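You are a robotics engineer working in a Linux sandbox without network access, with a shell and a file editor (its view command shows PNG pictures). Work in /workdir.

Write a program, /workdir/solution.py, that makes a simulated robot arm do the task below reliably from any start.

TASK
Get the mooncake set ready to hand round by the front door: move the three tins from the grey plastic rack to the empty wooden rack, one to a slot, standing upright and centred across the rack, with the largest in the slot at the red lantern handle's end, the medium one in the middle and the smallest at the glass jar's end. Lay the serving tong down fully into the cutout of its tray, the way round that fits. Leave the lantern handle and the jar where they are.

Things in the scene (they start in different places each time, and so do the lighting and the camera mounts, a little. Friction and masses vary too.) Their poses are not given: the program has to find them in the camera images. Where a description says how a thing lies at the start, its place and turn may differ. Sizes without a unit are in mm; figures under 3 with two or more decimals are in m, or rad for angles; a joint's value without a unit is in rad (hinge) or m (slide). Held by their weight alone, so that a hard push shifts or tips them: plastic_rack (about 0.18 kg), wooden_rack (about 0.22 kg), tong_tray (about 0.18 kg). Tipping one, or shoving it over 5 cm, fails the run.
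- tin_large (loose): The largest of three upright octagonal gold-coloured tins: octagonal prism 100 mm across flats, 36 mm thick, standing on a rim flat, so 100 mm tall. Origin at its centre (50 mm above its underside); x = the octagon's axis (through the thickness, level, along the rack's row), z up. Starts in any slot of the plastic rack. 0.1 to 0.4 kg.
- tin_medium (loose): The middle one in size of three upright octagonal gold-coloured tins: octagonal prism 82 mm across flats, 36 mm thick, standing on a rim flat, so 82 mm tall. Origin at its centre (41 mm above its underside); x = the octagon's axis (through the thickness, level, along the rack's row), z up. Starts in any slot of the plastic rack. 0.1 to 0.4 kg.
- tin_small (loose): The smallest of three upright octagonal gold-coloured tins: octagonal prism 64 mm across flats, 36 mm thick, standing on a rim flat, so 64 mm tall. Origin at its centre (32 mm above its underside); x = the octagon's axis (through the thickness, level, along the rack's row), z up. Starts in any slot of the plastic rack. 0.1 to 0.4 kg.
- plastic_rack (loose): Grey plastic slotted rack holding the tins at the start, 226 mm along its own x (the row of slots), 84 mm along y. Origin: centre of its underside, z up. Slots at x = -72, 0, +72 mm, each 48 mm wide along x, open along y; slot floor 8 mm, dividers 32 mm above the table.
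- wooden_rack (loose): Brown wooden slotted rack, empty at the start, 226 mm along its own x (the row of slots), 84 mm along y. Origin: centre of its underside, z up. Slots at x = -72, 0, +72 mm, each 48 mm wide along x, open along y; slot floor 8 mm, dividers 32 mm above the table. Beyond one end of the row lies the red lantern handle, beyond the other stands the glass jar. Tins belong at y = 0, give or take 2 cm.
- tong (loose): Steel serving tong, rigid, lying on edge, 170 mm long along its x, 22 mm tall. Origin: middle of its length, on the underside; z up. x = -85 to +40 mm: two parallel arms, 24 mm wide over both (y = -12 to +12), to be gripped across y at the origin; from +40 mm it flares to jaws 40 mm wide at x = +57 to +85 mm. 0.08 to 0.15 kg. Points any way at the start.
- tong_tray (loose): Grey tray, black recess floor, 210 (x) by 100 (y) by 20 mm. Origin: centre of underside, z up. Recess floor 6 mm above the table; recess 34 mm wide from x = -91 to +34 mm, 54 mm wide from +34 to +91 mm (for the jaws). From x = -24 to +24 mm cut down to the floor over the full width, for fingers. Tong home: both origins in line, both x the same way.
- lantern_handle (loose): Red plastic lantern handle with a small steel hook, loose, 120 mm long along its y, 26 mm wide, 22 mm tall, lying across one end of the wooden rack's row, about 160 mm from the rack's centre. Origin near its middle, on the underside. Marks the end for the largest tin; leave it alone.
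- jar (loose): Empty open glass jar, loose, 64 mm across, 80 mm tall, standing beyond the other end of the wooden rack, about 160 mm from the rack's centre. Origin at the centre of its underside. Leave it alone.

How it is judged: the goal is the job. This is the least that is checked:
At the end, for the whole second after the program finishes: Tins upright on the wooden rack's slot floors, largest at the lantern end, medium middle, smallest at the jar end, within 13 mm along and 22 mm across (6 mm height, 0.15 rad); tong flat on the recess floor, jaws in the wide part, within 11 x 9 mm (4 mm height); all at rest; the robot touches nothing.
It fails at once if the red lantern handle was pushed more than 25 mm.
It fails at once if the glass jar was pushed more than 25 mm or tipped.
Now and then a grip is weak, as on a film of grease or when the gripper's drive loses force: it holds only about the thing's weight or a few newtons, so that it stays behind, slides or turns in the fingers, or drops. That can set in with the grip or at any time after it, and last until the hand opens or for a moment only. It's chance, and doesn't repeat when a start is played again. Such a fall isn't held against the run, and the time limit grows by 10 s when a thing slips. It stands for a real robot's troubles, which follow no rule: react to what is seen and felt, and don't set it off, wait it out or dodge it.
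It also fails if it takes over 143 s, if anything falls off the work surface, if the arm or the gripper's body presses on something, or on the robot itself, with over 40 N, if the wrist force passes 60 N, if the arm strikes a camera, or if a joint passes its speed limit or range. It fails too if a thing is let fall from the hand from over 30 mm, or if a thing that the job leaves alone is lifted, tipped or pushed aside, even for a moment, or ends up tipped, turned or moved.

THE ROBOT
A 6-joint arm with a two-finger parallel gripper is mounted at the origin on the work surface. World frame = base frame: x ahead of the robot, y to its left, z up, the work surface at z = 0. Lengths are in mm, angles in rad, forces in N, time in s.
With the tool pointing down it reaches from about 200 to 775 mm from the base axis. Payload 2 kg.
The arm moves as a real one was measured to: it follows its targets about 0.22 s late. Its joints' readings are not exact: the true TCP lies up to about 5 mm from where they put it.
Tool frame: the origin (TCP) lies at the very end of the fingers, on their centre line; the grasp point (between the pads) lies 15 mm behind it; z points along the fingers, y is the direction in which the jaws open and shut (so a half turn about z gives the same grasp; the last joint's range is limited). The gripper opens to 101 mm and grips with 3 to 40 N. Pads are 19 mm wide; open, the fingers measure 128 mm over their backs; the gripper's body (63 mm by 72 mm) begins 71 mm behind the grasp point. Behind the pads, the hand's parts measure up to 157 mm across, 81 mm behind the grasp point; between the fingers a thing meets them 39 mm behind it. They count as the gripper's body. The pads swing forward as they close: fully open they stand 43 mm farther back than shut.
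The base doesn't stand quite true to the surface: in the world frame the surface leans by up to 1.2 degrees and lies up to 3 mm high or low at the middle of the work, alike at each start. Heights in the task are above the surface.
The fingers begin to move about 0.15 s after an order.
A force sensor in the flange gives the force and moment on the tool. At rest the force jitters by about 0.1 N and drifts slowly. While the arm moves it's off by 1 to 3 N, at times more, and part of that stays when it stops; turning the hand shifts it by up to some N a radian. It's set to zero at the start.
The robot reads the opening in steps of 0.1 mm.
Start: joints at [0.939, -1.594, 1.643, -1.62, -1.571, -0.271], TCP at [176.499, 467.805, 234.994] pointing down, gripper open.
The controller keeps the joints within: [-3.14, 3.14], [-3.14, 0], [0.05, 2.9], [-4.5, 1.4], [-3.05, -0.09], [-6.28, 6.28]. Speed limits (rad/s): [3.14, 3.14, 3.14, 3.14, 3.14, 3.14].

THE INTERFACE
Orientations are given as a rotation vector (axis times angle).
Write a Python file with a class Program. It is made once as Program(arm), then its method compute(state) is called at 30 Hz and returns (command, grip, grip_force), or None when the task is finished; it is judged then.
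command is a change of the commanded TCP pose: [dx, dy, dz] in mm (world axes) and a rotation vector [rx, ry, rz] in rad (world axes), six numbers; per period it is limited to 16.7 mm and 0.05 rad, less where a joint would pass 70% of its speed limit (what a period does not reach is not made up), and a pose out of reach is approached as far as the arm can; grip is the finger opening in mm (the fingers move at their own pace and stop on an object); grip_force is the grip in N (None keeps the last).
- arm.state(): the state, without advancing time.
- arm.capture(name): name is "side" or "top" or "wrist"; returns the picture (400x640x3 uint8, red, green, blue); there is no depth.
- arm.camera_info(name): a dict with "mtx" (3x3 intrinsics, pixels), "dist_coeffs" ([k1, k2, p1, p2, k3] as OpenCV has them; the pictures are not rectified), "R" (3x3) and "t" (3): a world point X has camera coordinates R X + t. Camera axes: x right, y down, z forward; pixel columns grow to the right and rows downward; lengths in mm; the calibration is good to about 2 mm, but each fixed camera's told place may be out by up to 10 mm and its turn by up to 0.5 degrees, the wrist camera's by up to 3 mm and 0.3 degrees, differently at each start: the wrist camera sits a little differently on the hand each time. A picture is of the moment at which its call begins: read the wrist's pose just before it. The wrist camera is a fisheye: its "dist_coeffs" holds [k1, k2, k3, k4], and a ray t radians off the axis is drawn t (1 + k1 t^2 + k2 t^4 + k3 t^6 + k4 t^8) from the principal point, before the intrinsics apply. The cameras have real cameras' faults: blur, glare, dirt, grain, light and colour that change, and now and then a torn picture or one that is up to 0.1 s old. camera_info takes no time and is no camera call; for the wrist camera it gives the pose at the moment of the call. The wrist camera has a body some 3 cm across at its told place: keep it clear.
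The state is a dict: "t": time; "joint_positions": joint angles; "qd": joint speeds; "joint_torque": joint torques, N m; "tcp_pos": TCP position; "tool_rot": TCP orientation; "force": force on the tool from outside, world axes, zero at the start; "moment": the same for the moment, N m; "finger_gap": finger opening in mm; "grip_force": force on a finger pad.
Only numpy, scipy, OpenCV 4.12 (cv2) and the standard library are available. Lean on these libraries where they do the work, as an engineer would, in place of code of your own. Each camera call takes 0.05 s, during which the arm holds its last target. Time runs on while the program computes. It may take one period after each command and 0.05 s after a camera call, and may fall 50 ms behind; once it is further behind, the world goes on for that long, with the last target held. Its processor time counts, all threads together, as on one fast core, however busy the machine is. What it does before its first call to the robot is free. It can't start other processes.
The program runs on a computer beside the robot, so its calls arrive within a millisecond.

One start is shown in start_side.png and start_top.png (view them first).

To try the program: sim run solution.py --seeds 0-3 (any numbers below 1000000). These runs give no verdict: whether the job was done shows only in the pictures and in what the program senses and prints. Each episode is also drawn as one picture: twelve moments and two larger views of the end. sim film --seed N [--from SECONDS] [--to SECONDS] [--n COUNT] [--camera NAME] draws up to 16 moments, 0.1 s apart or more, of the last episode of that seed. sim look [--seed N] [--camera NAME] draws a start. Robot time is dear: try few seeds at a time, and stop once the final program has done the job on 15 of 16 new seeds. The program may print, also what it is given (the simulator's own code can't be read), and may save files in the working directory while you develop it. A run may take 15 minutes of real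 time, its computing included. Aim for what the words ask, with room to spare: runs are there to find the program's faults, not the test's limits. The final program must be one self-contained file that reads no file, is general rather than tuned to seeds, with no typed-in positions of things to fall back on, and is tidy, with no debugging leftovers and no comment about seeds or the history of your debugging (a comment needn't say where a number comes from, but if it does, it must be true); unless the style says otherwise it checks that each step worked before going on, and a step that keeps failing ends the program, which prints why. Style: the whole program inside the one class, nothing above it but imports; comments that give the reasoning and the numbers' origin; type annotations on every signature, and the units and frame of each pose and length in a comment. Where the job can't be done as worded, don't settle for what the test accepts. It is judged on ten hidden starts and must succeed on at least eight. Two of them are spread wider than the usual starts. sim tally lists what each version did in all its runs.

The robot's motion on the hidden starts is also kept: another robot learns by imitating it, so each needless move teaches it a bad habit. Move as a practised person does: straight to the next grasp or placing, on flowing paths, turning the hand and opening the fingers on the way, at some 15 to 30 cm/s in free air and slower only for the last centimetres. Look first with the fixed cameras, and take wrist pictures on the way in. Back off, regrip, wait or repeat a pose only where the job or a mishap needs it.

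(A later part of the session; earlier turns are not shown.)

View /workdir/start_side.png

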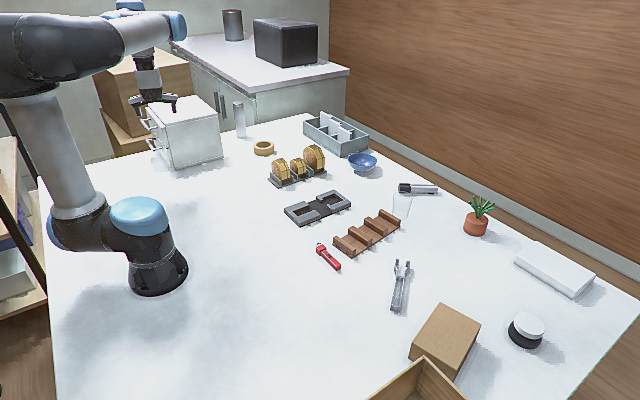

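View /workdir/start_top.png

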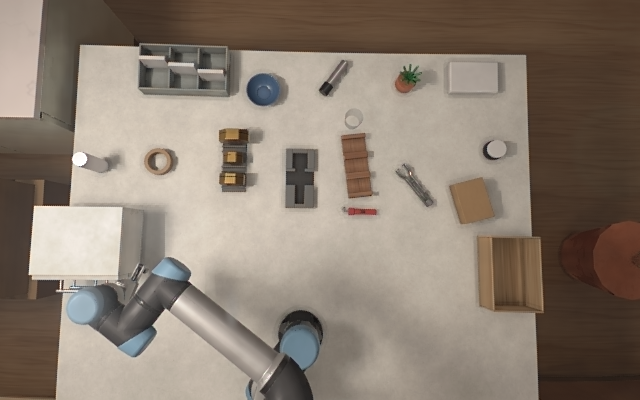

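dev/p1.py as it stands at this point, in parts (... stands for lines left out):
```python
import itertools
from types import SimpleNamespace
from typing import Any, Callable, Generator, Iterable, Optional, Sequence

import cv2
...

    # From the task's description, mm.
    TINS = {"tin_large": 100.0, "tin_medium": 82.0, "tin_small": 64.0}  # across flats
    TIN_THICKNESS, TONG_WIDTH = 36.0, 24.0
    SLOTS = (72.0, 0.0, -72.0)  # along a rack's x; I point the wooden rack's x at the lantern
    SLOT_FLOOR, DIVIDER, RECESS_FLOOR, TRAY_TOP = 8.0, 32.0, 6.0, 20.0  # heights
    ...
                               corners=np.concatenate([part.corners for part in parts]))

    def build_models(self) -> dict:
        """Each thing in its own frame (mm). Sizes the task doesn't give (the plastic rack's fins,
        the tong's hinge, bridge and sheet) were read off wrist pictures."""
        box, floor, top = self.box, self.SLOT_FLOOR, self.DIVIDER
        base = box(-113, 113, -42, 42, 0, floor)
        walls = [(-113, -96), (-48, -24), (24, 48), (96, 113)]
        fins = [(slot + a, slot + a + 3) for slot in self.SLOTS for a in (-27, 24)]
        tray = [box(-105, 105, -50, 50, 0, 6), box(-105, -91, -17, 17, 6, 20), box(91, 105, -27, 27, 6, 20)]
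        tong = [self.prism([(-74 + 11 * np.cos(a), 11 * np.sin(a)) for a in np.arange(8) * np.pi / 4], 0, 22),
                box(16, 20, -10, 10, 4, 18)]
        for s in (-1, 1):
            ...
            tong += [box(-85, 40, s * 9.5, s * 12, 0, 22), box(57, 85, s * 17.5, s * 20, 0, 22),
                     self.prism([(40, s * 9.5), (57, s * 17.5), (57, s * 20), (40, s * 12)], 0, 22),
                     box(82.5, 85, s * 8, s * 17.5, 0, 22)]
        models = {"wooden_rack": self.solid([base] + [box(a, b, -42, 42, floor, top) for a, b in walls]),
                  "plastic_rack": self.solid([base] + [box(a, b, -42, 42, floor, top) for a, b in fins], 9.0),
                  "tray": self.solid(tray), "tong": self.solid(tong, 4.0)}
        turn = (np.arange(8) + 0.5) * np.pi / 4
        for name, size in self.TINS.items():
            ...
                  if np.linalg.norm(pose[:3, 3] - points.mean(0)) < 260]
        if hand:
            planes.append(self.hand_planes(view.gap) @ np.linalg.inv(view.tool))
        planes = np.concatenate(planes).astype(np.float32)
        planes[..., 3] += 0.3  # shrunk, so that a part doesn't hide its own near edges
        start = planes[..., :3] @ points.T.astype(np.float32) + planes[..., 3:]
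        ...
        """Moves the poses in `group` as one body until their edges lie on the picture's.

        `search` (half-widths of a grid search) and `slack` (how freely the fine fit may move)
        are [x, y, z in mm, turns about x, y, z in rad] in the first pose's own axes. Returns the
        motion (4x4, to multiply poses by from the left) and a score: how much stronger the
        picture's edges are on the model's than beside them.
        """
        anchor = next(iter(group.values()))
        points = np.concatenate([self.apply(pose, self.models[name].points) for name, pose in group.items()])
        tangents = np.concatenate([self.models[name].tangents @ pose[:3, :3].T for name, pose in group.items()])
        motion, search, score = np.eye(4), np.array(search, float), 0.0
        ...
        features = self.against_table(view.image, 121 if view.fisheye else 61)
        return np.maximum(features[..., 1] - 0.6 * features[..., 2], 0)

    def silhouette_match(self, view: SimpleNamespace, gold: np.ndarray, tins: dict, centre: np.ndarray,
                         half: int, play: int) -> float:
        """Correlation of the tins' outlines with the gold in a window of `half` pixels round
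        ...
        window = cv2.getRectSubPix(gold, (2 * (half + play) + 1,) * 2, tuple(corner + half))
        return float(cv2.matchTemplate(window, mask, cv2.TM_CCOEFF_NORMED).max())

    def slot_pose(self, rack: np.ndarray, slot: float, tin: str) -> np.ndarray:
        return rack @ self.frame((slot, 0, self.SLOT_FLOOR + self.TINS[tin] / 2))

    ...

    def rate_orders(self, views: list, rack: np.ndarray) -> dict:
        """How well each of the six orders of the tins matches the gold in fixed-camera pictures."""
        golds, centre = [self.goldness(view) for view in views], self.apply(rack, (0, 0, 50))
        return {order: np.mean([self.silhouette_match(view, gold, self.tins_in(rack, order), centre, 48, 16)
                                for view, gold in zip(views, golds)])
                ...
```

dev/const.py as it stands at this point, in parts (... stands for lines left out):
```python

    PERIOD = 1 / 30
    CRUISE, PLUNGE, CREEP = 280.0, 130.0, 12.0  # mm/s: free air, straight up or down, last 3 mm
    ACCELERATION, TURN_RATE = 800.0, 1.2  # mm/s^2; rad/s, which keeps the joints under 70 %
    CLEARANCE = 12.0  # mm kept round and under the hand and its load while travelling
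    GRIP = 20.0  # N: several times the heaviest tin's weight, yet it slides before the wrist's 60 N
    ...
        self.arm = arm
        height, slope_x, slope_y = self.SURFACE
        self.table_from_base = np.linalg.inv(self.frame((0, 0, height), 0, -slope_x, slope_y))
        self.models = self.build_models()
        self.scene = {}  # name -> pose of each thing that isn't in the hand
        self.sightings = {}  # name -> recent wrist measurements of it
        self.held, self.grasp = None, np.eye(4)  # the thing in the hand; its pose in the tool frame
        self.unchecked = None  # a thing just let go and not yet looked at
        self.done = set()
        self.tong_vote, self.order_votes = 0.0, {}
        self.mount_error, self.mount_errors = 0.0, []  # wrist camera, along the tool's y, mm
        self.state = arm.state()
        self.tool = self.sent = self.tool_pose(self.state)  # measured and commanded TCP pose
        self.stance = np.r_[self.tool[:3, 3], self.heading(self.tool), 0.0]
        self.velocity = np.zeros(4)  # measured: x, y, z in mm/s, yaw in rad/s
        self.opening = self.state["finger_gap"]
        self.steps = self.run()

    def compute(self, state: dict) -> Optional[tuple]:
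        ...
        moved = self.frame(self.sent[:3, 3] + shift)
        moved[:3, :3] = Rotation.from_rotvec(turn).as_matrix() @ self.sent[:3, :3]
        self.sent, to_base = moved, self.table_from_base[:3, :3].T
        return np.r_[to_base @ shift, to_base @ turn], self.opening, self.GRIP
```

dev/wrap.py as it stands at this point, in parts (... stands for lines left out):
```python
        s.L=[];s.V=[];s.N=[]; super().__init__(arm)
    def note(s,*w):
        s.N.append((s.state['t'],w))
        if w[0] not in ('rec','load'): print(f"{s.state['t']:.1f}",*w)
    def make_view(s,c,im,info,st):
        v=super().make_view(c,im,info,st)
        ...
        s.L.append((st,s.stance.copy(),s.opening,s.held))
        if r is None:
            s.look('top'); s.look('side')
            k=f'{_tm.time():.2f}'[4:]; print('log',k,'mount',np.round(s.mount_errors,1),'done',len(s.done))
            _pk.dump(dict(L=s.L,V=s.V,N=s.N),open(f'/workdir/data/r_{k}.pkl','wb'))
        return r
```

```bash
cd /workdir; python3 - <<'E'
s=open('dev/p1.py').read()
s=s.replace("""        are [x, y, z in mm, turns about x, y, z in rad] in the first pose's own axes. Returns the
        motion (4x4, to multiply poses by from the left) and a score: how much stronger the
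        picture's edges are on the model's than beside them.
        \"\"\"
        anchor = next(iter(group.values()))
""","""        are [x, y, z in mm, turns about x, y, z in rad], in level axes at the first pose and with
        its heading. Returns the motion (4x4, to multiply poses by from the left) and a score: how
        much stronger the picture's edges are on the model's than beside them.
        \"\"\"
        first = next(iter(group.values()))
        anchor = self.frame(first[:3, 3], np.arctan2(-first[0, 1], first[1, 1]))
""")
a=s.index("    def silhouette_match("); b=s.index("    def slot_pose(")
s=s[:a]+'''    def outlines(self, view: SimpleNamespace, things: dict, corner: Sequence[float], shape: Sequence[int]) -> np.ndarray:
        """A mask (0..1) of convex things, over the part of the picture that begins at `corner`."""
        mask = np.zeros(shape, np.uint8)
        for name, pose in things.items():
            pixels = self.project(view, self.apply(pose, self.models[name].corners))[0] - corner
            cv2.fillConvexPoly(mask, cv2.convexHull(np.rint(16 * pixels).astype(np.int32)), 255, cv2.LINE_AA, 4)
        return cv2.erode(mask, np.ones((2, 2), np.uint8)).astype(np.float32) / 255  # drawing adds a pixel

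    def match_gold(self, view: SimpleNamespace, gold: np.ndarray, tins: dict, half: int, play: int) -> tuple:
        """Correlation of the tins' outlines with the gold within `half` pixels of their middle,
        at the best shift of up to `play` pixels; and that shift as a level move, mm."""
        pixel, slopes = self.project(view, np.mean([pose[:3, 3] for pose in tins.values()], 0)[None])
        corner = np.rint(pixel[0]) - half
        window = cv2.getRectSubPix(gold, (2 * (half + play) + 1,) * 2, tuple(corner + half))
        scores = cv2.matchTemplate(window, self.outlines(view, tins, corner, (2 * half + 1,) * 2), cv2.TM_CCOEFF_NORMED)
        _, score, _, shift = cv2.minMaxLoc(scores)
        return score, np.r_[np.linalg.lstsq(slopes[0, :, :2], np.array(shift) - play)[0], 0]

    @staticmethod
    def band_pass(image: np.ndarray) -> np.ndarray:
        return cv2.GaussianBlur(image, (0, 0), 1.0) - cv2.GaussianBlur(image, (0, 0), 3.0)

    def draw_tong(self) -> np.ndarray:
        """The tong's top face at 1 mm a pixel, band-passed. Its rims, hinge and bridge face the
        light and are brighter than the gap between them, which no shadow imitates. Hinge and
        bridge are drawn strongest: only they tell where it lies along its length."""
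        image = np.zeros((4 * 61, 4 * 201), np.float32)

        def at(*points: Sequence[float]) -> np.ndarray:
            return np.rint(4 * (np.array(points) + (100.5, 30.5)) - 0.5).astype(np.int32)

        cv2.fillPoly(image, [at((-89, -14), (42, -14), (57, -21), (84, -21), (84, 21), (57, 21), (42, 14), (-89, 14))], -0.25)
        cv2.fillPoly(image, [at((-87, -11), (28, -11), (28, 11), (-87, 11))], -0.55)
        cv2.polylines(image, [at((-82, 11 * s), (39, 11 * s), (57, 19 * s), (82, 19 * s)) for s in (-1, 1)], False, 0.15, 10)
        cv2.circle(image, at((-74, 0))[0].tolist(), 42, 0.5, -1)
        cv2.rectangle(image, *at((16, -10), (20, 10)).tolist(), 0.5, -1)
        template = self.band_pass(cv2.resize(image, (201, 61), interpolation=cv2.INTER_AREA))
        return template / abs(template).sum()

    def match_tong(self, view: SimpleNamespace, pose: np.ndarray, play: int, turns: np.ndarray) -> list:
        """Seeks the tong in the plane of its top face, within `play` mm of `pose` and turned by
        one of `turns`. Returns (score, pose) for it that way round and end for end."""
        half = np.array([100, 30 + 100 * abs(np.sin(turns)).max()]) + play
        half = 4 * np.ceil(half / 4).astype(int)
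        size = tuple(map(int, 2 * half + 1))
        x, y = np.meshgrid(*[np.arange(-h, h + 1, 4) for h in half])
        points = self.apply(pose, np.c_[x.ravel(), y.ravel(), np.full(x.size, 22.0)])
        coarse = np.c_[self.project(view, points)[0], self.visible(view, points, {})].astype(np.float32)
        fine = cv2.warpAffine(coarse.reshape(*x.shape, 3), 4.0 * np.eye(2, 3), size)
        grey = cv2.remap(cv2.cvtColor(view.image, cv2.COLOR_RGB2GRAY), fine[..., 0], fine[..., 1], cv2.INTER_CUBIC)
        lines = self.band_pass(np.log(np.maximum(grey, 0) + 10))
        lines /= np.sqrt(cv2.GaussianBlur(lines ** 2, (0, 0), 6) + 0.008 ** 2)  # faint lines count too
        lines *= cv2.erode(fine[..., 2], np.ones((5, 5), np.uint8))
        best = [(-1.0, pose), (-1.0, pose)]
        for turn in turns:
            level = cv2.getRotationMatrix2D(tuple(map(float, half)), np.degrees(turn), 1)
            level[:, 2] += np.array([100, 30]) + play - half
            turned = cv2.warpAffine(lines, level, (201 + 2 * play, 61 + 2 * play))
            for flip, template in enumerate((self.tong_template, self.tong_template[:, ::-1])):
                _, score, _, (i, j) = cv2.minMaxLoc(cv2.matchTemplate(turned, template, cv2.TM_CCORR))
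                if score > best[flip][0]:
                    best[flip] = score, pose @ self.frame((0, 0, 0), turn) @ self.frame((i - play, j - play, 0), np.pi * flip)
        return best

'''+s[b:]
a=s.index("        golds, centre = [self.goldness")
s=s[:a]+'''        golds = [self.goldness(view) for view in views]
        return {order: np.mean([self.match_gold(view, gold, self.tins_in(rack, order), 48, 16)[0]
                                for view, gold in zip(views, golds)])
                for order in itertools.permutations(self.SLOTS)}
'''
s=s.replace("from typing import Any, Callable, Generator, Iterable, Optional, Sequence","from typing import Any, Callable, Generator, Optional, Sequence")
s=s.replace("""        planes = np.concatenate(planes).astype(np.float32)""","""        planes = np.concatenate(planes).astype(np.float32)""")
a=s.index("        tong = [self.prism([(-74"); b=s.index("        models = {")
s=s[:a]+'''        tong = [box(-85, 40, -12, 12, 0, 22), self.prism([(40, -12), (57, -20), (85, -20), (85, 20), (57, 20), (40, 12)], 0, 22)]
        for s in (-1, 1):
            tray += [box(x0, x1, s * y, s * 50, 6, 20) for x0, x1, y in ((-105, -24, 17), (24, 34, 17), (34, 105, 27))]
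'''+s[b:]
s=s.replace('self.solid(tong, 4.0)','self.solid(tong)')
s=s.replace("""Sizes the task doesn't give (the plastic rack's fins,
        the tong's hinge, bridge and sheet) were read off wrist pictures.\"\"\"""","""That the plastic rack's dividers are thin fins and
        the wooden rack's are solid was read off wrist pictures.\"\"\"""")
open('dev/p1.py','w').write(s)

s=open('dev/const.py').read()
s=s.replace("ACCELERATION, TURN_RATE = 800.0, 1.2  # mm/s^2; rad/s, which keeps the joints under 70 %","ACCELERATION, TURN_RATE = 800.0, 1.3  # mm/s^2; rad/s, just under the controller's 1.5")
s=s.replace("        self.models = self.build_models()\n","        self.models, self.tong_template = self.build_models(), self.draw_tong()\n")
s=s.replace("""        self.done = set()
""","""        self.todo = []  # things not yet seen at home, in working order
        self.wary = False  # the thing being handled has slipped or fallen, so its pose is less sure
""")
s=s.replace("""        self.opening = self.state["finger_gap"]
""","""        self.opening, self.grip = self.state["finger_gap"], self.GRIP
""").replace("self.opening, self.GRIP\n","self.opening, self.grip\n")
open('dev/const.py','w').write(s)

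s=open('dev/p2.py').read()
s=s.replace("""                self.scene[name] = hits[0][1]
            else:
""","""                self.scene[name] = hits[0][1]
            else:
                self.tong_vote = min(hits[0][0] - hits[1][0], 0.1)
""")
s=s.replace("""        self.scene[name] = self.frame(np.average(places, 0, weights))
        self.scene[name][:3, :3] = Rotation.from_matrix([s.pose[:3, :3] for s in seen]).mean(weights).as_matrix()
""","""        pose = self.frame(np.average(places, 0, weights))
        pose[:3, :3] = Rotation.from_matrix([s.pose[:3, :3] for s in seen]).mean(weights).as_matrix()
        # The top camera misplaces everything alike, so the first thing seen corrects the rest.
        if name == next(iter(self.sightings)):
            for other in set(self.scene) - set(self.sightings):
                self.scene[other] = self.frame((pose - self.scene[name])[:3, 3]) @ self.scene[other]
        self.scene[name] = pose
""")
s=s.replace("""        self.scene[name] = pose

    def certain(self, name: str)""","""        self.scene[name] = pose

    def certain(self, name: str)""")
a=s.index("    def observe("); b=s.index("    def confirm_order(")
s=s[:a]+'''    def observe(self, name: str, view: SimpleNamespace) -> None:
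        """Refines one thing's pose from a wrist picture."""
        others, pose = self.everything(view), self.scene[name]
        if name == "tong":
            play = 14 if self.certain(name) else 36
            (score, pose), (other_score, other) = self.match_tong(view, pose, play, np.linspace(-0.12, 0.12, 9))
            if max(score, other_score) < 0.27:
                return
            self.tong_vote += score - other_score  # on which end has the jaws
            self.note("tong", round(score, 2), round(other_score, 2))
            if self.tong_vote < 0:
                self.tong_vote, self.sightings[name], pose = -self.tong_vote, [], other
            self.record(name, pose, view)
            return
        search, slack = self.search_width(name), self.LEVEL
        if name in self.TINS and self.in_rack(name, "plastic_rack"):
            # Rack and tins together can't be mistaken for anything; then the tin by itself.
            group = {n: self.scene[n] for n in ("plastic_rack", *self.TINS)
                     if n == "plastic_rack" or self.in_rack(n, "plastic_rack")}
            motion, score = self.fit(view, group, others, self.search_width("plastic_rack"), self.LEVEL)
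            if score < 0.04 or self.order_votes and not self.confirm_order(view, motion @ group["plastic_rack"]):
                return
            self.record("plastic_rack", motion @ group["plastic_rack"], view)
            for tin in list(group)[1:]:
                self.scene[tin] = self.scene["plastic_rack"] @ np.linalg.inv(group["plastic_rack"]) @ group[tin]
            others, pose = {**others, **{n: motion @ p for n, p in group.items()}}, motion @ pose
            search, slack = (5, 8, 0, 0, 0, 0), (10, 10, 0, 0, 0, 0.01)
        elif name in self.TINS:
            search, slack = (12, 12, 0, 0, 0, 0.1), (20, 20, 2, 0.02, 0.02, 0.1)
        motion, score = self.fit(view, {name: pose}, others, search, slack)
        if score > 0.06:
            self.record(name, motion @ pose, view)

'''+s[b:]
s=s.replace("self.order_votes[second] > 0.07","self.order_votes[second] > 0.1")
s=s.replace("""        return min(abs(local[0, 3] - slot) for slot in self.SLOTS) < 14 and abs(local[1, 3]) < 35 and abs(local[0, 0]) > 0.97
""","""        return (min(abs(local[0, 3] - slot) for slot in self.SLOTS) < 14 and abs(local[1, 3]) < 35
                and abs(local[0, 0]) > 0.985)
""")
a=s.index("    def check_placed("); b=s.index("    def note(")
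s=s[:a]+'''    def seen_home(self, name: str, view: SimpleNamespace) -> bool:
        """Whether the picture shows a thing where it belongs, measured against its holder."""
        holder = self.HOLDER[name]
        scene = {**self.scene, name: self.home(name)}
        group = {holder: scene[holder]} if name == "tong" else {holder: scene[holder], name: scene[name]}
        motion = self.fit(view, group, scene, (10, 10, 8, 0, 0, 0), (20, 20, 10, 0, 0, 0.1))[0]
        scene = {n: motion @ pose for n, pose in scene.items()}
        if name == "tong":
            score, pose = self.match_tong(view, scene[name], 14, np.linspace(-0.06, 0.06, 5))[0]
            enough, limit = 0.3, (8, 7)
        else:
            motion, score = self.fit(view, {name: scene[name]}, scene, (8, 16, 0, 0, 0, 0), self.LEVEL)
            pose, enough, limit = motion @ scene[name], 0.11, (9, 13)
        offset = (np.linalg.inv(scene[name]) @ pose)[:2, 3]
        self.note("placed", name, offset.round(1), round(score, 3))
        return score > enough and (abs(offset) < limit).all()

    def load_slid(self, view: SimpleNamespace) -> bool:
        """Measures how far a held tin has slid down the pads, and notes it if that matters."""
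        if self.held not in self.TINS or abs(self.stance[4]) > 0.1:
            return False
        pose = view.tool @ self.grasp
        motion, score = self.fit(view, {self.held: pose}, {}, (0, 0, 24, 0, 0, 0), (2, 1, 10, 0.02, 0, 0))
        slide = (pose - motion @ pose)[2, 3]
        self.note("load", self.held, round(slide, 1), round(score, 3))
        if score < 0.15 or slide < (3.0 if self.wary else 7.0):
            return False
        self.grasp, self.wary = self.frame((0, 0, slide)) @ self.grasp, True
        return True

    def ground(self, points: np.ndarray) -> np.ndarray:
        """Height (mm) of the table, rack or tray under each point."""
        planes = np.concatenate([self.models[name].planes @ np.linalg.inv(self.scene[name])
                                 for name in ("wooden_rack", "plastic_rack", "tray")])
        height = np.zeros(len(points))
        for level in sorted((self.RECESS_FLOOR, self.SLOT_FLOOR, self.TRAY_TOP, self.DIVIDER)):
            probes = np.c_[points[:, :2], np.full(len(points), level - 1), np.ones(len(points))]
            height[(planes @ probes.T < 0).all(1).any(0)] = level
        return height

    def find_tong(self, view: SimpleNamespace, near: np.ndarray) -> Optional[np.ndarray]:
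        """The fallen tong's pose, sought within 150 mm of `near`, lying any way."""
        score, pose = max((hit for height in (0.0, 18.0) for hit in self.match_tong(
            view, self.frame((*near, height)), 150, np.arange(0, np.pi, 0.04))), key=lambda hit: hit[0])
        x = np.linspace(-80, 80, 17)
        for _ in range(2):
            # It rests on the line between two supports that is highest under its middle.
            under = np.max([self.ground(self.apply(pose, np.c_[x, np.full(17, y), 0 * x])) for y in (-9, 9)], 0)
            slopes = (under[9:, None] - under[:8]) / (x[9:, None] - x[:8])
            heights = under[:8] - slopes * x[:8]
            rest = self.frame((*pose[:2, 3], heights.max()), self.heading(pose), -np.arctan(slopes.flat[heights.argmax()]))
            score, pose = max(self.match_tong(view, rest, 20, np.linspace(-0.08, 0.08, 7)), key=lambda hit: hit[0])
        self.note("find tong", round(score, 2), pose[:3, 3].round(1), round(pose[2, 0], 2))
        self.tong_vote = 0.05
        return pose if score > 0.33 else None

    def find_tin(self, name: str, view: SimpleNamespace, near: np.ndarray) -> Optional[np.ndarray]:
        """The fallen tin's pose, sought within 300 mm of `near`: standing, leaning or flat."""
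        others = {n: pose for n, pose in self.scene.items() if n in self.TINS}
        hidden = cv2.dilate(self.outlines(view, others, (0, 0), view.image.shape[:2]), np.ones((5, 5), np.uint8))
        gold = self.goldness(view) * (1 - hidden)
        grid = np.stack(np.meshgrid(*[c + np.arange(-300, 301, 10.0) for c in near], 35.0), -1).reshape(-1, 3)
        pixels = self.project(view, grid)[0].astype(np.float32)
        amount = cv2.remap(cv2.GaussianBlur(gold, (0, 0), 7), pixels[None], None, cv2.INTER_LINEAR)[0]
        amount *= (np.hypot(*grid[:, :2].T) < self.REACH[1]) / (1 + np.hypot(*(grid[:, :2] - near).T) / 400)
        # (heading, lean); on its face it repeats every eighth of a turn.
        ways = list(itertools.product(np.arange(12) * np.pi / 12, (0, -0.45, 0.45, -1.05, 1.05)))
        ways += [(yaw, np.pi / 2) for yaw in np.arange(4) * np.pi / 16]
        found = []
        for _ in range(2):  # the two largest patches of gold
            patch, guesses = grid[amount.argmax()], []
            amount[np.hypot(*(grid - patch)[:, :2].T) < 90] = 0
            half = int(75 * np.linalg.norm(self.project(view, patch[None])[1], 2, (1, 2))[0])
            for yaw, lean in ways:
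                pose = self.frame(patch * (1, 1, 0), yaw, lean)
                pose[2, 3] = -self.apply(pose, self.models[name].corners)[:, 2].min()
                pose[2, 3] += self.ground(patch[None])[0] * (lean in (0, np.pi / 2))
                for play in (half // 2, 3):
                    likeness, shift = self.match_gold(view, gold, {name: pose}, half, play)
                    pose[:3, 3] += shift
                guesses.append((likeness + 0.04 * (lean in (0, np.pi / 2)), lean, pose))
            for likeness, lean, pose in sorted(guesses, key=lambda guess: -guess[0])[:14]:
                free = 0.0 if lean in (0, np.pi / 2) else 0.2
                for search in ((8, 8, 0, 0, free, 0.15), (4, 4, 12, 0, 0, 0)):
                    motion, score = self.fit(view, {name: pose}, self.scene, search, (10, 10, 5, free, free, 0.2))
                    pose = motion @ pose
                found.append((score + 0.4 * likeness, score, pose))
        total, score, pose = max(found, key=lambda hit: hit[0])
        self.note("find tin", round(total, 2), round(score, 2), pose[:3, 3].round(1), pose[:3, 0].round(2))
        return pose if score > 0.11 and total > 0.35 else None

'''+s[b:]
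a=s.index("    def clear_heights("); b=s.index("    def plan(")
s=s[:a]+'''    def clear_heights(self, stances: np.ndarray) -> np.ndarray:
        """For each stance, the lowest TCP height (mm) at which hand and load clear everything."""
        gap = self.state["finger_gap"] if self.held else self.opening
        y, tip = gap / 2, self.setback(min(gap, 60))
        # Boxes in the tool frame: half-width along x and y, and from and to along z. They are the
        # fingers, their links, the body and the wrist; the load is one more.
        boxes = [(10, y + 14, -tip - 38, -tip), (16, y + 29, -100, -tip - 38), (36, 40, -160, -80), (45, 45, -240, -160),
                 (60, 60, -380, -240)]
        if self.held:
            corners = self.apply(self.grasp, self.models[self.held].corners)
            boxes.append((*abs(corners[:, :2]).max(0), corners[:, 2].min(), corners[:, 2].max()))
        points = self.obstacles()
        offset = points[:, :2] - stances[:, None, :2]
        cos, sin = np.cos(stances[:, 3:4]), np.sin(stances[:, 3:4])
        along, across = offset[..., 0] * cos + offset[..., 1] * sin, abs(offset[..., 1] * cos - offset[..., 0] * sin)
        cos, sin, need = np.cos(stances[:, 4]), np.sin(stances[:, 4]), []
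        for half_x, half_y, back, front in boxes:
            middle, reach = -sin * (back + front) / 2, half_x * cos + abs(sin) * (front - back) / 2
            below = (abs(along - middle[:, None]) < reach[:, None] + self.CLEARANCE) & (across < half_y + self.CLEARANCE)
            need.append((below * points[:, 2]).max(1) + self.CLEARANCE + front * cos + half_x * abs(sin))
        # A tong that has slipped may hang with one end down.
        return np.max(need, 0) + (0 if not (self.wary and self.held) else 35 if self.held == "tong" else 8)

'''+s[b:]
s=s.replace("""                        self.TURN_RATE / (np.linalg.norm(tangent[:, 3:], axis=1) + 1e-6),
""","""                        self.TURN_RATE / (np.hypot(tangent[:, 3], 2 * tangent[:, 4]) + 1e-6),
                        1.9 / (abs(tangent[:, 3] - swing) + 1e-6),  # last joint: under 70 % of its limit
""")
s=s.replace("""        bend = np.linalg.norm(np.gradient(tangent[:, :3], way, axis=0), axis=1)
""","""        bend = np.linalg.norm(np.gradient(tangent[:, :3], way, axis=0), axis=1)
        swing = np.gradient(np.arctan2(stances[:, 1], stances[:, 0]), way)  # of the base joint
""")
s=s.replace("""        for i in range(len(speed) - 2, -1, -1):""","""        gate = way[-1] - (gate_height - goal[2])
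        if self.wary:  # slow enough to stop on a touch with some 25 N
            speed[way > gate] = np.minimum(speed[way > gate], 22.0)
        for i in range(len(speed) - 2, -1, -1):""").replace("gate=way[-1] - (gate_height - goal[2]))","gate=gate)")
a=s.index("    def lost("); b=s.index("    def halt(")
s=s[:a]+'''    def feel_load(self) -> Optional[str]:
        """"lost" once the fingers have shut past the load; "changed" when it first slips, which
        shows as the pads' force dipping to under half for a moment. That is met by gripping harder."""
        if self.held and self.state["finger_gap"] < self.held_width - 7:
            return "lost"
        if self.held and self.grip == self.GRIP and self.state["grip_force"] < 0.65 * self.GRIP:
            self.grip, self.wary = 2 * self.GRIP, True
            self.note("slip felt")
            return "changed"
        return None

    def travel(self, goal: Callable[[], np.ndarray], target: Optional[str] = None) -> Generator[None, None, str]:
        """Goes to the stance `goal()`, which shifts as pictures on the way in refine `target`.
        The hand goes down among things only once that is certain. Returns "arrived", "touched"
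        (felt something on the way down), "lost" (the load), "unseen" (the target) or "changed"
        (the plan no longer holds)."""
        known = target is None or len(self.sightings.get(target, [])) >= 2
        for seen in self.sightings.get(target, []) + self.sightings.get("plastic_rack", []):
            seen.fresh, seen.doubt = False, np.hypot(seen.doubt, 2.0)
        planned, origin = goal(), self.tool[:3, 3].copy()
        path = self.plan(planned, 10.0 if known else 35.0)
        gone, speed, correction = 0.0, 0.0, np.zeros(5)
        since_look, looks, waited, forces, risen = 12, 0, 0.0, [], False
        while gone < path.way[-1]:
            mishap = self.feel_load()
            if mishap:
                return mishap
            # A picture holds the arm for 0.05 s and says little at speed, so few are taken then.
            since_look += 1
            due = since_look > (11 if np.hypot(*self.velocity[:2]) + 150 * abs(self.velocity[3]) > 170 else 4)
            near = np.hypot(*(planned[:2] - self.tool[:2, 3])) < (60 if known else 170)
            if not risen and np.linalg.norm(self.tool[:3, 3] - origin) > 35:
                risen = True
                if self.unchecked:
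                    self.check_released()
                    since_look = 0
                elif self.held in self.TINS and self.wary and self.load_slid(self.look("wrist")):
                    return "changed"
            elif (target and due and near and (risen or gone > path.gate - 5)
                  and (gone <= path.gate or looks < 5) and path.way[-1] - gone > 9):
                view, since_look, looks = self.look("wrist"), 0, looks + 1
                if self.load_slid(view):
                    return "changed"
                self.observe(target, view)
                if not self.held and len(self.mount_errors) < 5 and abs(view.gap - self.opening) < 1:
                    self.calibrate_mount(view)
            error = goal() - planned
            if np.linalg.norm(error[:3]) > 45 or abs(error[3]) > 0.5:
                return "changed"
            error -= correction
            correction += error * min(0.3, 3.0 / (np.linalg.norm(error * (1, 1, 1, 100, 100)) + 1e-9))
            limit = np.interp(gone, path.way, path.table[:, -1])
            if target and gone <= path.gate and not (self.certain(target) and np.linalg.norm(error[:2]) < 2.0):
                limit = min(limit, np.sqrt(self.ACCELERATION * (path.gate - gone)), (path.gate - gone) / self.PERIOD / 2)
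                waited += self.PERIOD * (limit < 20)
                if waited > 1.5:
                    return "unseen"
            speed = min(speed + self.ACCELERATION * self.PERIOD, limit)
            gone += speed * self.PERIOD
            *stance, share, _ = [np.interp(gone, path.way, column) for column in path.table.T]
            self.stance = stance + share * correction
            forces.append(self.state["force"][2])
            if gone > path.gate and forces[-1] - np.median(forces[-12:]) > 6.0:
                self.halt()
                return "touched"
            yield
        self.note("arrived", target, looks, round(waited, 2), correction.round(2))
        return "arrived"

    def reach(self, goal: Callable[[], np.ndarray], target: Optional[str] = None) -> Generator[None, None, str]:
        """`travel`, planned afresh whenever the plan no longer holds."""
        for _ in range(6):
            outcome = yield from self.travel(goal, target)
            if outcome != "changed":
                return outcome
            self.note("replan")
        return "unseen"

'''+s[b:]
a=s.index("    def nearest_yaw("); b=s.index("    def job_order(")
s=s[:a]+'''    def turn_cost(self, stances: Sequence[np.ndarray]) -> float:
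        """The turning (rad) needed to visit the stances, with penalties for winding the last joint
        to its end and for swinging the wrist camera (96 mm out along x) over the clutter."""
        route = np.array([self.stance, *stances])
        bearing = np.arctan2(route[:, 1], route[:, 0])
        joint = self.state["joint_positions"][5] + (bearing - bearing[0]) - (route[:, 3] - route[0, 3])
        camera_y = abs(route[1:, 1] + 96 * np.sin(route[1:, 3]))
        return abs(np.diff(route[:, 3])).sum() + 20 * (abs(joint) > 5.7).sum() + 7 * (camera_y > self.CLUTTER_Y + 35).sum()

    def grasp_stance(self, name: str, yaw: float) -> np.ndarray:
        """Stance for gripping a thing across its thickness, with the heading nearest `yaw`."""
        pose = self.scene[name]
        if name == "tong":
            heading, top, width = self.heading(pose), self.apply(pose, (0, 0, 22)), self.TONG_WIDTH
        else:
            up = np.array([0, 0, 1]) - pose[2, 0] * pose[:3, 0]  # in the tin's plane, should it lean
            top = pose[:3, 3] + up / np.linalg.norm(up) * self.TINS[name] / 2
            heading, width = self.heading(pose) + np.pi / 2, self.TIN_THICKNESS
        return np.r_[top[:2], top[2] - self.DEPTH[name] - self.setback(width), yaw + self.wrap(heading - yaw, np.pi), 0.0]

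    def place_stance(self, name: str, grasp: np.ndarray, yaw: float) -> np.ndarray:
        """Stance that holds a thing 3 mm over its home, with the heading nearest `yaw`.
        `grasp` is its pose in the tool frame. A tin may go in either way round."""
        tool = self.home(name) @ np.linalg.inv(grasp)
        if name != "tong" and abs(self.wrap(self.heading(tool) - yaw)) > np.pi / 2:
            tool = self.home(name) @ self.frame((0, 0, 0), np.pi) @ np.linalg.inv(grasp)
        return np.r_[tool[:3, 3] + (0, 0, 3), yaw + self.wrap(self.heading(tool) - yaw), 0.0]

    def best_placing(self, name: str, grasp: np.ndarray, before: Sequence[np.ndarray] = ()) -> tuple:
        """(turn cost, heading) of the handiest placing, after the stances `before`."""
        options = [self.place_stance(name, grasp, self.stance[3] + k * np.pi) for k in range(-3, 4)]
        return min((self.turn_cost([*before, stance]), stance[3]) for stance in options)

    def squared(self, name: str, tool: np.ndarray) -> np.ndarray:
        """A thing's pose in the tool frame once gripped there: the jaws centre and square it,
        and along the pads it sits as it was seen."""
        seen = np.linalg.inv(tool) @ self.scene[name]
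        return self.frame((seen[0, 3], 0, seen[2, 3]), np.pi / 2 * round(self.heading(seen) / (np.pi / 2)), 0, np.pi)

    def close_on(self, name: str, width: float) -> Generator[None, None, bool]:
        """Grips, and takes the thing as held if the fingers stop at its width (mm)."""
        # The fingers start 0.15 s after the order, by when the arm has all but arrived.
        self.opening, self.grip = 0.0, self.GRIP
        yield from self.pause(1.2, lambda: self.state["finger_gap"] < width - 7 or (
            self.state["grip_force"] > 0.85 * self.GRIP and self.state["finger_gap"] < width + 2))
        self.note("gripped", name, self.state["finger_gap"], self.state["grip_force"])
        if abs(self.state["finger_gap"] - width) > 4:
            yield from self.let_go()
            return False
        self.held, self.held_width, self.grasp = name, width, self.squared(name, self.tool)
        self.sightings[name], self.order_votes = [], self.order_votes if name == "tong" else {}
        del self.scene[name]
        return True

    def let_go(self) -> Generator[None, None, None]:
        """Opens 7 mm a side, which keeps the fingers off the neighbours, until the pads are free."""
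        if self.held:
            self.scene[self.held], self.held = self.tool @ self.grasp, None
        gap = self.state["finger_gap"]
        self.opening = min(gap + 14, 101.0)
        yield from self.pause(1.0, lambda: self.state["finger_gap"] > gap + 1.5)

    def pick(self, name: str) -> Generator[None, None, bool]:
        options = [self.grasp_stance(name, self.stance[3] + k * np.pi) for k in (-1, 0, 1)]
        yaw = min(options, key=lambda stance: self.best_placing(
            name, self.squared(name, self.frame(stance[:3], stance[3], 0, np.pi)), [stance])[0])[3]
        width = self.TONG_WIDTH if name == "tong" else self.TIN_THICKNESS
        # 9 mm a side for a tin (more if it leans), of the 36 mm between two; 12 mm for the tong.
        self.opening = width + (24.0 if name == "tong" else 18.0 + 50 * abs(self.scene[name][2, 0]))
        outcome = yield from self.reach(lambda: self.grasp_stance(name, yaw), name)
        if outcome == "touched":  # deep enough all the same, if the pads have 10 mm of it
            self.stance[2] += self.setback(self.opening) - self.setback(width)
            if self.stance[2] - self.grasp_stance(name, yaw)[2] < self.DEPTH[name] - 10:
                outcome = "arrived"
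        if outcome != "arrived":
            self.note("pick failed", name, outcome)
            return False
        return (yield from self.close_on(name, width))

    def set_down(self, height: float) -> Generator[None, None, str]:
        """Creeps down until the load is felt to stand; it should at a TCP height (mm) of `height`."""
        forces = [self.state["force"][2]]
        while self.stance[2] > height - 12:
            if self.feel_load() == "lost":
                return "lost"
            # A tong that has turned in the fingers takes about 3 N to press level again.
            if self.state["force"][2] - np.median(forces) > (5.5 if self.wary else 3.0):
                self.halt()
                break
            forces.append(self.state["force"][2])
            self.stance[2] -= self.CREEP * self.PERIOD
            yield
        return "touched"

    def place(self) -> Generator[None, None, bool]:
        """Takes the load home. If it won't go in, it is put on the table to be gripped afresh."""
        name = self.held
        for _ in range(2):
            yaw = self.best_placing(name, self.grasp)[1]
            outcome = yield from self.reach(lambda: self.place_stance(name, self.grasp, yaw), self.HOLDER[name])
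            floor = self.place_stance(name, self.grasp, yaw)[2] - 3
            if outcome == "arrived":
                outcome = yield from self.set_down(floor)
            self.note("set down", name, outcome, round(self.tool[2, 3] - floor, 1))
            if outcome == "lost":
                return False
            # On the tray's rim it would stand 14 mm high, on a divider 24 mm.
            if outcome == "touched" and self.tool[2, 3] - floor < 11:
                yield from self.let_go()
                return True
            self.sightings[self.HOLDER[name]], self.wary = [], True
        yield from self.put_on_table(0.0)
        return False

    def put_on_table(self, pitch: float) -> Generator[None, None, None]:
        """Stands the load on the nearest free part of the table, with the hand at `pitch`. A
        leaning hand points at the base, which keeps the arm's wrist high and within reach."""
        bearing, radius = [a.ravel() for a in np.meshgrid(np.linspace(-0.8, 0.8, 17), np.arange(290.0, 381 if pitch else 680, 30))]
        lowest = self.apply(self.frame((0, 0, 0), 0, pitch, np.pi) @ self.grasp, self.models[self.held].corners)[:, 2].min()
        yaw = self.stance[3] + (self.wrap(bearing + np.pi - self.stance[3]) if pitch else 0 * bearing)
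        spots = np.c_[radius * np.cos(bearing), radius * np.sin(bearing), np.full(len(yaw), 3 - lowest), yaw, np.full(len(yaw), pitch)]
        room = np.linalg.norm(self.obstacles()[:, :2] - spots[:, None, :2], axis=2).min(1)
        cost = (np.hypot(*(spots - self.stance)[:, :2].T) + 20 * np.maximum(110 - room, 0)
                + 30 * np.maximum(self.clear_heights(spots) - spots[:, 2], 0))
        spot = spots[cost.argmin()]
        if self.turn_cost([spot]) > 20:
            spot[3] -= 2 * np.pi * np.sign(spot[3] - self.stance[3])
        outcome = yield from self.reach(lambda: spot)
        if outcome == "arrived":
            outcome = yield from self.set_down(spot[2] - 3)
        self.note("on table", outcome, spot.round(1), round(self.tool[2, 3] - spot[2] + 3, 1))
        if outcome == "touched":
            yield from self.let_go()

    def stand_up(self, name: str) -> Generator[None, None, None]:
        """Grips a tin that lies on its face across two flats, the hand leaning one way, and
        stands it on the table with the hand swung a quarter turn the other way."""
        size, lean = self.TINS[name], 0.44
        if size > 95:
            raise RuntimeError(f"{name} has fallen on its face, and the gripper can't span its {size:.0f} mm")
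        self.opening = min(size + 22, 101.0)

        def stance(yaw: float) -> np.ndarray:
            pose = self.scene[name]
            yaw += self.wrap(np.arctan2(pose[1, 1], pose[0, 1]) - yaw, np.pi / 4)
            fingers = self.frame((0, 0, 0), yaw, lean, np.pi)[:3, 2]
            # Fingertips 9 mm past a point 8 mm over its centre: off the table, and the palm off the tin.
            return np.r_[pose[:3, 3] + (0, 0, 8) + fingers * (9 + self.setback(size)), yaw, lean]

        options = np.array([stance(self.stance[3] + k * np.pi / 4) for k in range(-4, 5)])
        pose = self.scene.pop(name)
        cost = np.maximum(self.clear_heights(options) - options[:, 2], 20) + [5 * self.turn_cost([o]) for o in options]
        self.scene[name], yaw = pose, options[cost.argmin(), 3]
        if (yield from self.reach(lambda: stance(yaw), name)) != "arrived":
            return
        grasp = np.linalg.inv(self.frame(self.stance[:3], *self.stance[3:], np.pi)) @ self.scene[name]
        if (yield from self.close_on(name, size)):
            self.grasp = grasp
            yield from self.put_on_table(lean - np.pi / 2)

    def check_released(self) -> None:
        """Looks at the thing last let go. A second picture guards against a torn or old one."""
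        name, self.unchecked = self.unchecked, None
        if any(self.seen_home(name, self.look("wrist")) for _ in range(2)):
            self.todo.remove(name)

    def relocate(self, name: str) -> Generator[None, None, None]:
        """Finds a thing that has fallen or isn't where it was thought, from ever wider views."""
        if self.held:  # it carries on a little way with the hand's speed
            near = self.tool[:2, 3] + 0.1 * self.velocity[:2]
            self.stance[:2], self.held = self.tool[:2, 3] + 0.15 * self.velocity[:2], None
        else:
            near = self.scene[name][:2, 3]
        self.wary, self.sightings = False, {thing: [] for thing in (*self.scene, name)}
        for back, height, turn in ((20.0, 130.0, 0.0), (130.0, 230.0, 0.0), (60.0, 200.0, np.pi)):
            yaw = self.stance[3] - turn * np.sign(self.stance[3])
            place = near - back * np.array([np.cos(yaw), np.sin(yaw)])  # the camera looks ahead of the fingers
            place *= np.clip(np.hypot(*place), 300, 700) / np.hypot(*place)
            yield from self.rise(max(height, 130.0))
            self.opening = 54.0
            yield from self.reach(lambda: np.r_[place, height, yaw, 0.0])
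            yield from self.pause(0.4)
            view = self.look("wrist", 3)
            self.scene.pop(name, None)
            pose = self.find_tong(view, near) if name == "tong" else self.find_tin(name, view, near)
            if pose is not None:
                self.scene[name] = pose
                # Still in its slot it is as easy to take as at the start.
                self.wary = not (name in self.TINS and self.in_rack(name, "plastic_rack"))
                offset = np.linalg.inv(self.home(name)) @ pose
                if np.linalg.norm(offset[:3, 3]) < 18 and abs(offset[0, 0]) > 0.99 and self.seen_home(name, view):
                    self.todo.remove(name)
                return
        raise RuntimeError(f"{name} can't be found again")

'''+s[b:]
a=s.index("    def run(")
s=s[:a]+'''    def run(self) -> Generator[None, None, None]:
        self.survey()
        self.todo = self.job_order()
        attempts, doubtful = dict.fromkeys(self.todo, 0), set()
        while self.todo:
            # The thing just let go is checked on the way to the next, or from above if it is the last.
            name = next((thing for thing in self.todo if thing != self.unchecked), None)
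            if name is None:
                yield from self.rise(self.stance[2] + 65)
                self.check_released()
                continue
            self.wary = False
            if attempts[name]:
                yield from self.relocate(name)
                if name not in self.todo:
                    continue
            attempts[name] += 1
            if attempts[name] > self.ATTEMPTS:
                raise RuntimeError(f"{name} isn't in its place after {self.ATTEMPTS} tries")
            if name in self.TINS and abs(self.scene[name][2, 0]) > 0.75:
                yield from self.stand_up(name)
            elif (yield from self.pick(name)) and (yield from self.place()):
                self.unchecked = name
            # Whatever went wrong is put right before anything else.
            self.todo.sort(key=lambda thing: thing != name)
'''
s=s.replace("attempts, doubtful = dict.fromkeys(self.todo, 0), set()","attempts = dict.fromkeys(self.todo, 0)")
open('dev/p2.py','w').write(s)
s=open('dev/p1.py').read()
s=s.replace("""    TIN_THICKNESS, TONG""","""    HOLDER = {**dict.fromkeys(TINS, "wooden_rack"), "tong": "tray"}
    TIN_THICKNESS, TONG""")
open('dev/p1.py','w').write(s)
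s=open('dev/const.py').read()
s=s.replace("        self.unchecked = None","        self.held_width = 0.0  # mm between the pads\n        self.unchecked = None")
open('dev/const.py','w').write(s)
s=open('dev/wrap.py').read()
s=s.replace("'done',len(s.done)","'todo',s.todo").replace("('rec','load')","('rec','load','tong','order','arrived','gripped')")
open('dev/wrap.py','w').write(s)
s=open('dev/h.py').read()
s=s.replace("return p\n","p.tong_template=p.draw_tong(); p.held=None; p.note=lambda *a:print('   ',*a); return p\n",1)
open('dev/h.py','w').write(s)
E
sed -i 's/""""lost" once the fingers/"""Gives "lost" once the fingers/' dev/p2.py; sh dev/build.sh
cat > dev/t7.py <<'E'
from show import *
p=mk()
for f in sorted(glob.glob('data/r_*')):
    d=pickle.load(open(f,'rb')); print(f); p.stance=np.zeros(5); p.wary=False
    for t,w in d['N']:
        if w[0]=='placed':
            q=min([q for q in d['V'] if q['cam']=='wrist'],key=lambda q:abs(q['st']['t']-t)); v,p.scene=view(p,q); t0=time.time(); print(p.seen_home(w[1],v),f'{time.time()-t0:.3f}',end='')
    p.note=lambda *a:print(a[2:],end=' ')
    for q in d['V']:
        if q['held'] in p.TINS and q['cam']=='wrist':
            v,_=view(p,q); p.held,p.grasp=q['held'],q['grasp']; p.load_slid(v)
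    p.note=lambda *a:print('   ',*a); print()
    Q=[q for q in d['V'] if q['cam']=='wrist' and not q['held'] and np.hypot(*(p.tool_pose(q['st'])-d['V'][-1]['scene'].get('x',[q2 for q2 in d['V'] if 'tong' in q2['scene']][0]['scene']['tong']))[:2,3])<70]
    for q in Q[:2]:
        v,p.scene=view(p,q); T=p.scene['tong']; t0=time.time(); r=p.match_tong(v,T,36,np.linspace(-.12,.12,9)); print('  tong',ps(r[0][1]),round(r[0][0],2),round(r[1][0],2),f'{time.time()-t0:.3f}')
    if Q: t0=time.time(); p.find_tong(v,T[:2,3]+40); print(f'{time.time()-t0:.2f}')
    for t,w in d['N']:
        if w[0]=='arrived' and w[1]=='tin_medium':
            q=min([q for q in d['V'] if q['cam']=='wrist'],key=lambda q:abs(q['st']['t']-t+1)); v,p.scene=view(p,q); T=p.scene.pop(w[1]); t0=time.time(); p.find_tin(w[1],v,T[:2,3]+30); print(ps(T),f'{time.time()-t0:.2f}')
E
OMP_NUM_THREADS=1 python3 dev/t7.py 2>&1 | sed 's/np.float64//g'
```

```text
data/r_218102.73.pkl
    placed tong [2.  0.1] 0.52
True 0.024    placed tin_large [-0.5  0.6] 0.095
False 0.016    placed tin_medium [ 0.4 -7.3] 0.17
True 0.013    placed tin_small [0.2 1.3] 0.226
True 0.011((20.8), 0.176) ((11.2), 0.187) ((10.1), 0.176) ((10.4), 0.2) ((10.1), 0.112) ((19.1), 0.179) ((16.6), 0.178) ((-11.1), 0.161) ((-14.3), 0.186) ((-12.2), 0.191) ((-12.6), 0.258) ((-13.8), 0.256) ((-1.5), 0.229) ((-1.3), 0.23) ((-0.8), 0.254) ((-1.8), 0.283) 
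  tong [451.9 -37.4 0.0 68.9] 0.3 0.19 0.030
  tong [446.5 -29.7 0.0 69.3] 0.53 0.35 0.031
    find tong 0.56 [446.3 -29.8   0. ] 0.0
0.76
    find tin 0.53 0.15 [ 428.5 -219.1   28. ] [-0.91  0.42  0.  ]
[443.3 -219.9 49.0 -25.0] 0.44
data/r_218226.41.pkl
    placed tin_large [ 0.6 -0.3] 0.225
True 0.013    placed tin_medium [ 0.3 -1.1] 0.229
True 0.013    placed tin_small [ 0.1 -1.7] 0.186
True 0.014((-0.6), 0.286) ((-0.5), 0.352) ((-2.5), 0.297) ((-3.7), 0.282) ((1.2), 0.265) ((-0.8), 0.253) ((-1.2), 0.21) ((0.6), 0.26) ((0.4), 0.209) ((-0.1), 0.23) ((0.0), 0.253) ((0.0), 0.264) ((0.9), 0.25) ((-1.9), 0.219) ((-2.2), 0.173) ((-1.8), 0.269) ((-1.5), 0.257) ((-1.5), 0.263) 
  tong [619.9 -281.4 -0.0 54.4] 0.28 0.59 0.030
  tong [601.8 -308.6 -0.0 -126.8] 0.38 0.28 0.032
    find tong 0.69 [ 616.7 -288.7    0. ] 0.0
0.82
    find tin 0.64 0.25 [468.4 286.4  53.3] [ 0.99  0.16 -0.  ]
[469.8 280.2 49.0 9.1] 0.52
data/r_218229.29.pkl
    placed tong [-1. -0.] 0.63
True 0.024    placed tin_large [ 0.6 -1.3] 0.193
True 0.016    placed tin_medium [ 0.1 -1. ] 0.156
True 0.014    placed tin_small [-0.1 -2.4] 0.22
True 0.015((-3.7), 0.211) ((-2.1), 0.234) ((-5.8), 0.23) ((2.9), 0.215) ((2.5), 0.225) ((2.9), 0.215) ((1.7), 0.195) ((-2.2), 0.222) ((-1.4), 0.237) ((-0.7), 0.237) ((-0.7), 0.233) ((0.6), 0.213) ((1.8), 0.223) ((-4.4), 0.187) ((-2.1), 0.213) ((-1.7), 0.192) ((-2.0), 0.222) ((-1.2), 0.223) 
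  tong [517.0 358.6 -0.0 -32.9] 0.53 0.38 0.031
  tong [521.0 357.7 -0.0 -33.9] 0.53 0.35 0.030
    find tong 0.56 [520.2 357.5   0. ] 0.0
0.70
    find tin 0.58 0.2 [ 609.5 -248.1   72. ] [ 0.92  0.39 -0.  ]
[617.1 -271.0 49.0 -152.7] 0.44
data/r_218233.43.pkl
    placed tin_large [ 0.2 -0.3] 0.188
True 0.016    placed tin_medium [-0.5  0.4] 0.172
True 0.015    placed tin_small [-0.4 -0.6] 0.149
True 0.013((4.0), 0.187) ((-5.4), 0.298) ((-2.0), 0.254) ((-6.6), 0.191) ((0.4), 0.188) ((2.9), 0.161) ((-1.0), 0.161) ((2.4), 0.206) ((1.0), 0.24) ((-0.7), 0.193) ((1.5), 0.213) ((-0.5), 0.224) ((0.1), 0.226) ((-0.4), 0.206) ((-1.3), 0.228) 
  tong [567.1 198.9 0.0 111.1] 0.32 0.27 0.027
  tong [548.8 231.8 -0.0 -61.0] 0.29 0.29 0.026
    find tong 0.3 [552.9 346.8   7.1] -0.09
0.72
    find tin 0.58 0.22 [510.6 369.4  57.3] [ 0.84  0.55 -0.  ]
[513.7 357.6 49.0 32.4] 0.49
data/r_218238.62.pkl
    placed tong [-2.  1.] 0.748
True 0.020    placed tin_large [ 0.6 -0.9] 0.239
True 0.016    placed tin_medium [ 0.4 -1. ] 0.238
True 0.017    placed tin_small [-0.1 -0. ] 0.237
True 0.014((3.5), 0.232) ((4.0), 0.286) ((2.6), 0.237) ((7.0), 0.259) ((7.9), 0.286) ((7.6), 0.284) ((7.6), 0.274) ((2.1), 0.263) ((1.8), 0.219) ((2.7), 0.243) ((2.9), 0.245) ((3.5), 0.26) ((3.7), 0.259) ((0.8), 0.28) ((1.7), 0.232) ((2.3), 0.214) ((0.7), 0.275) ((0.7), 0.267) ((2.2), 0.267) 
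  tong [551.0 317.2 -0.0 -158.3] 0.36 0.2 0.027
  tong [554.2 317.6 -0.0 -159.4] 0.45 0.28 0.029
    find tong 0.47 [553.6 317.8   0. ] 0.0
0.84
    find tin 0.6 0.22 [ 541.  -277.7   42.8] [ 0.99 -0.11 -0.  ]
[540.3 -270.0 49.0 -9.3] 0.52
data/r_218276.78.pkl
    placed tin_large [ 0.3 -1.2] 0.192
True 0.019((4.0), 0.225) ((-1.0), 0.268) ((6.2), 0.241) ((8.1), 0.253) ((7.3), 0.266) ((5.5), 0.28) ((-12.3), 0.081) 
  tong [626.2 -13.2 0.0 -147.7] 0.52 0.34 0.029
    find tong 0.52 [625.8 -14.    0. ] 0.0
0.75
    find tin 0.56 0.18 [576.5 181.5  61.9] [-0.98  0.22  0.  ]
[576.7 175.1 49.0 -11.0] 0.50
data/r_218295.75.pkl
    placed tong [ 2.  -0.1] 0.617
True 0.023    placed tin_large [ 0.4 -0.1] 0.188
True 0.017    placed tin_medium [-0.1  0.1] 0.179
True 0.015    placed tin_small [ 0.1 -0. ] 0.156
True 0.014((2.7), 0.163) ((-2.0), 0.155) ((-4.4), 0.226) ((-2.0), 0.135) ((1.0), 0.15) ((0.5), 0.08) ((7.4), 0.13) ((-8.5), 0.107) ((-2.7), 0.169) ((-6.7), 0.103) ((-6.6), 0.17) ((-7.5), 0.116) ((-1.7), 0.17) ((-2.2), 0.155) ((-2.6), 0.192) 
  tong [540.4 396.2 0.0 129.5] 0.21 0.19 0.030
  tong [546.8 396.3 0.0 129.5] 0.32 0.26 0.031
    find tong 0.33 [547.5 396.2   0. ] 0.0
0.76
    find tin 0.51 0.18 [ 633.5 -316.4   52.9] [ 0.05  0.83 -0.55]
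[565.4 -192.2 49.0 168.1] 0.40
data/r_218304.79.pkl
    placed tong [-2.  0.] 0.696
True 0.023    placed tin_large [ 0.2 -0.3] 0.19
True 0.017    placed tin_medium [ 0.3 -0.5] 0.221
True 0.016    placed tin_small [0.4 0.4] 0.224
True 0.014((-4.5), 0.26) ((-3.5), 0.344) ((-3.0), 0.326) ((-2.0), 0.203) ((-0.9), 0.223) ((-0.8), 0.238) ((-4.5), 0.282) ((-0.4), 0.215) ((2.5), 0.239) ((1.1), 0.225) ((0.7), 0.24) ((-2.2), 0.169) ((-2.5), 0.198) ((-4.6), 0.256) ((-2.8), 0.24) 
  tong [584.0 288.8 0.0 -97.6] 0.59 0.34 0.027
  tong [595.2 285.2 0.0 -97.2] 0.57 0.4 0.028
    find tong 0.55 [594.6 285.1   0. ] 0.0
0.71
    find tin 0.64 0.25 [ 553.  -104.6   53.3] [-0.99  0.1  -0.  ]
[557.7 -101.0 49.0 -7.1] 0.50
data/r_218311.80.pkl
    placed tong [0. 0.] 0.684
True 0.027    placed tin_large [ 0.9 -0.3] 0.173
True 0.015    placed tin_medium [0.3 9.9] 0.211
True 0.013    placed tin_small [0.4 0.4] 0.256
True 0.011((-3.9), 0.266) ((-4.1), 0.296) ((-3.1), 0.305) ((-3.1), 0.295) ((-2.3), 0.324) ((-2.5), 0.318) ((-2.6), 0.302) ((-2.5), 0.284) ((-4.0), 0.271) ((-3.5), 0.276) ((-2.9), 0.263) ((-0.8), 0.262) ((-0.3), 0.256) ((-0.8), 0.254) ((-2.9), 0.244) ((-3.7), 0.252) ((-3.8), 0.301) ((-3.6), 0.317) ((-3.9), 0.311) ((-3.8), 0.298) ((-3.5), 0.279) ((-4.2), 0.293) ((-3.9), 0.262) ((-4.3), 0.25) ((-6.9), 0.141) ((7.3), 0.204) ((6.6), 0.126) ((-10.1), 0.236) ((-6.7), 0.254) ((-0.2), 0.216) ((-3.2), 0.286) ((-4.1), 0.254) ((-4.0), 0.268) ((-3.6), 0.262) 
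  tong [488.0 150.3 -0.0 128.6] 0.15 0.21 0.027
  tong [487.7 148.9 -0.0 130.6] 0.35 0.45 0.027
    find tong 0.5 [513.1 120.4   0. ] 0.0
0.80
    find tin 0.57 0.2 [429.3 -91.8  51.7] [-0.87  0.49  0.  ]
[427.5 -103.0 49.0 149.5] 0.36
```

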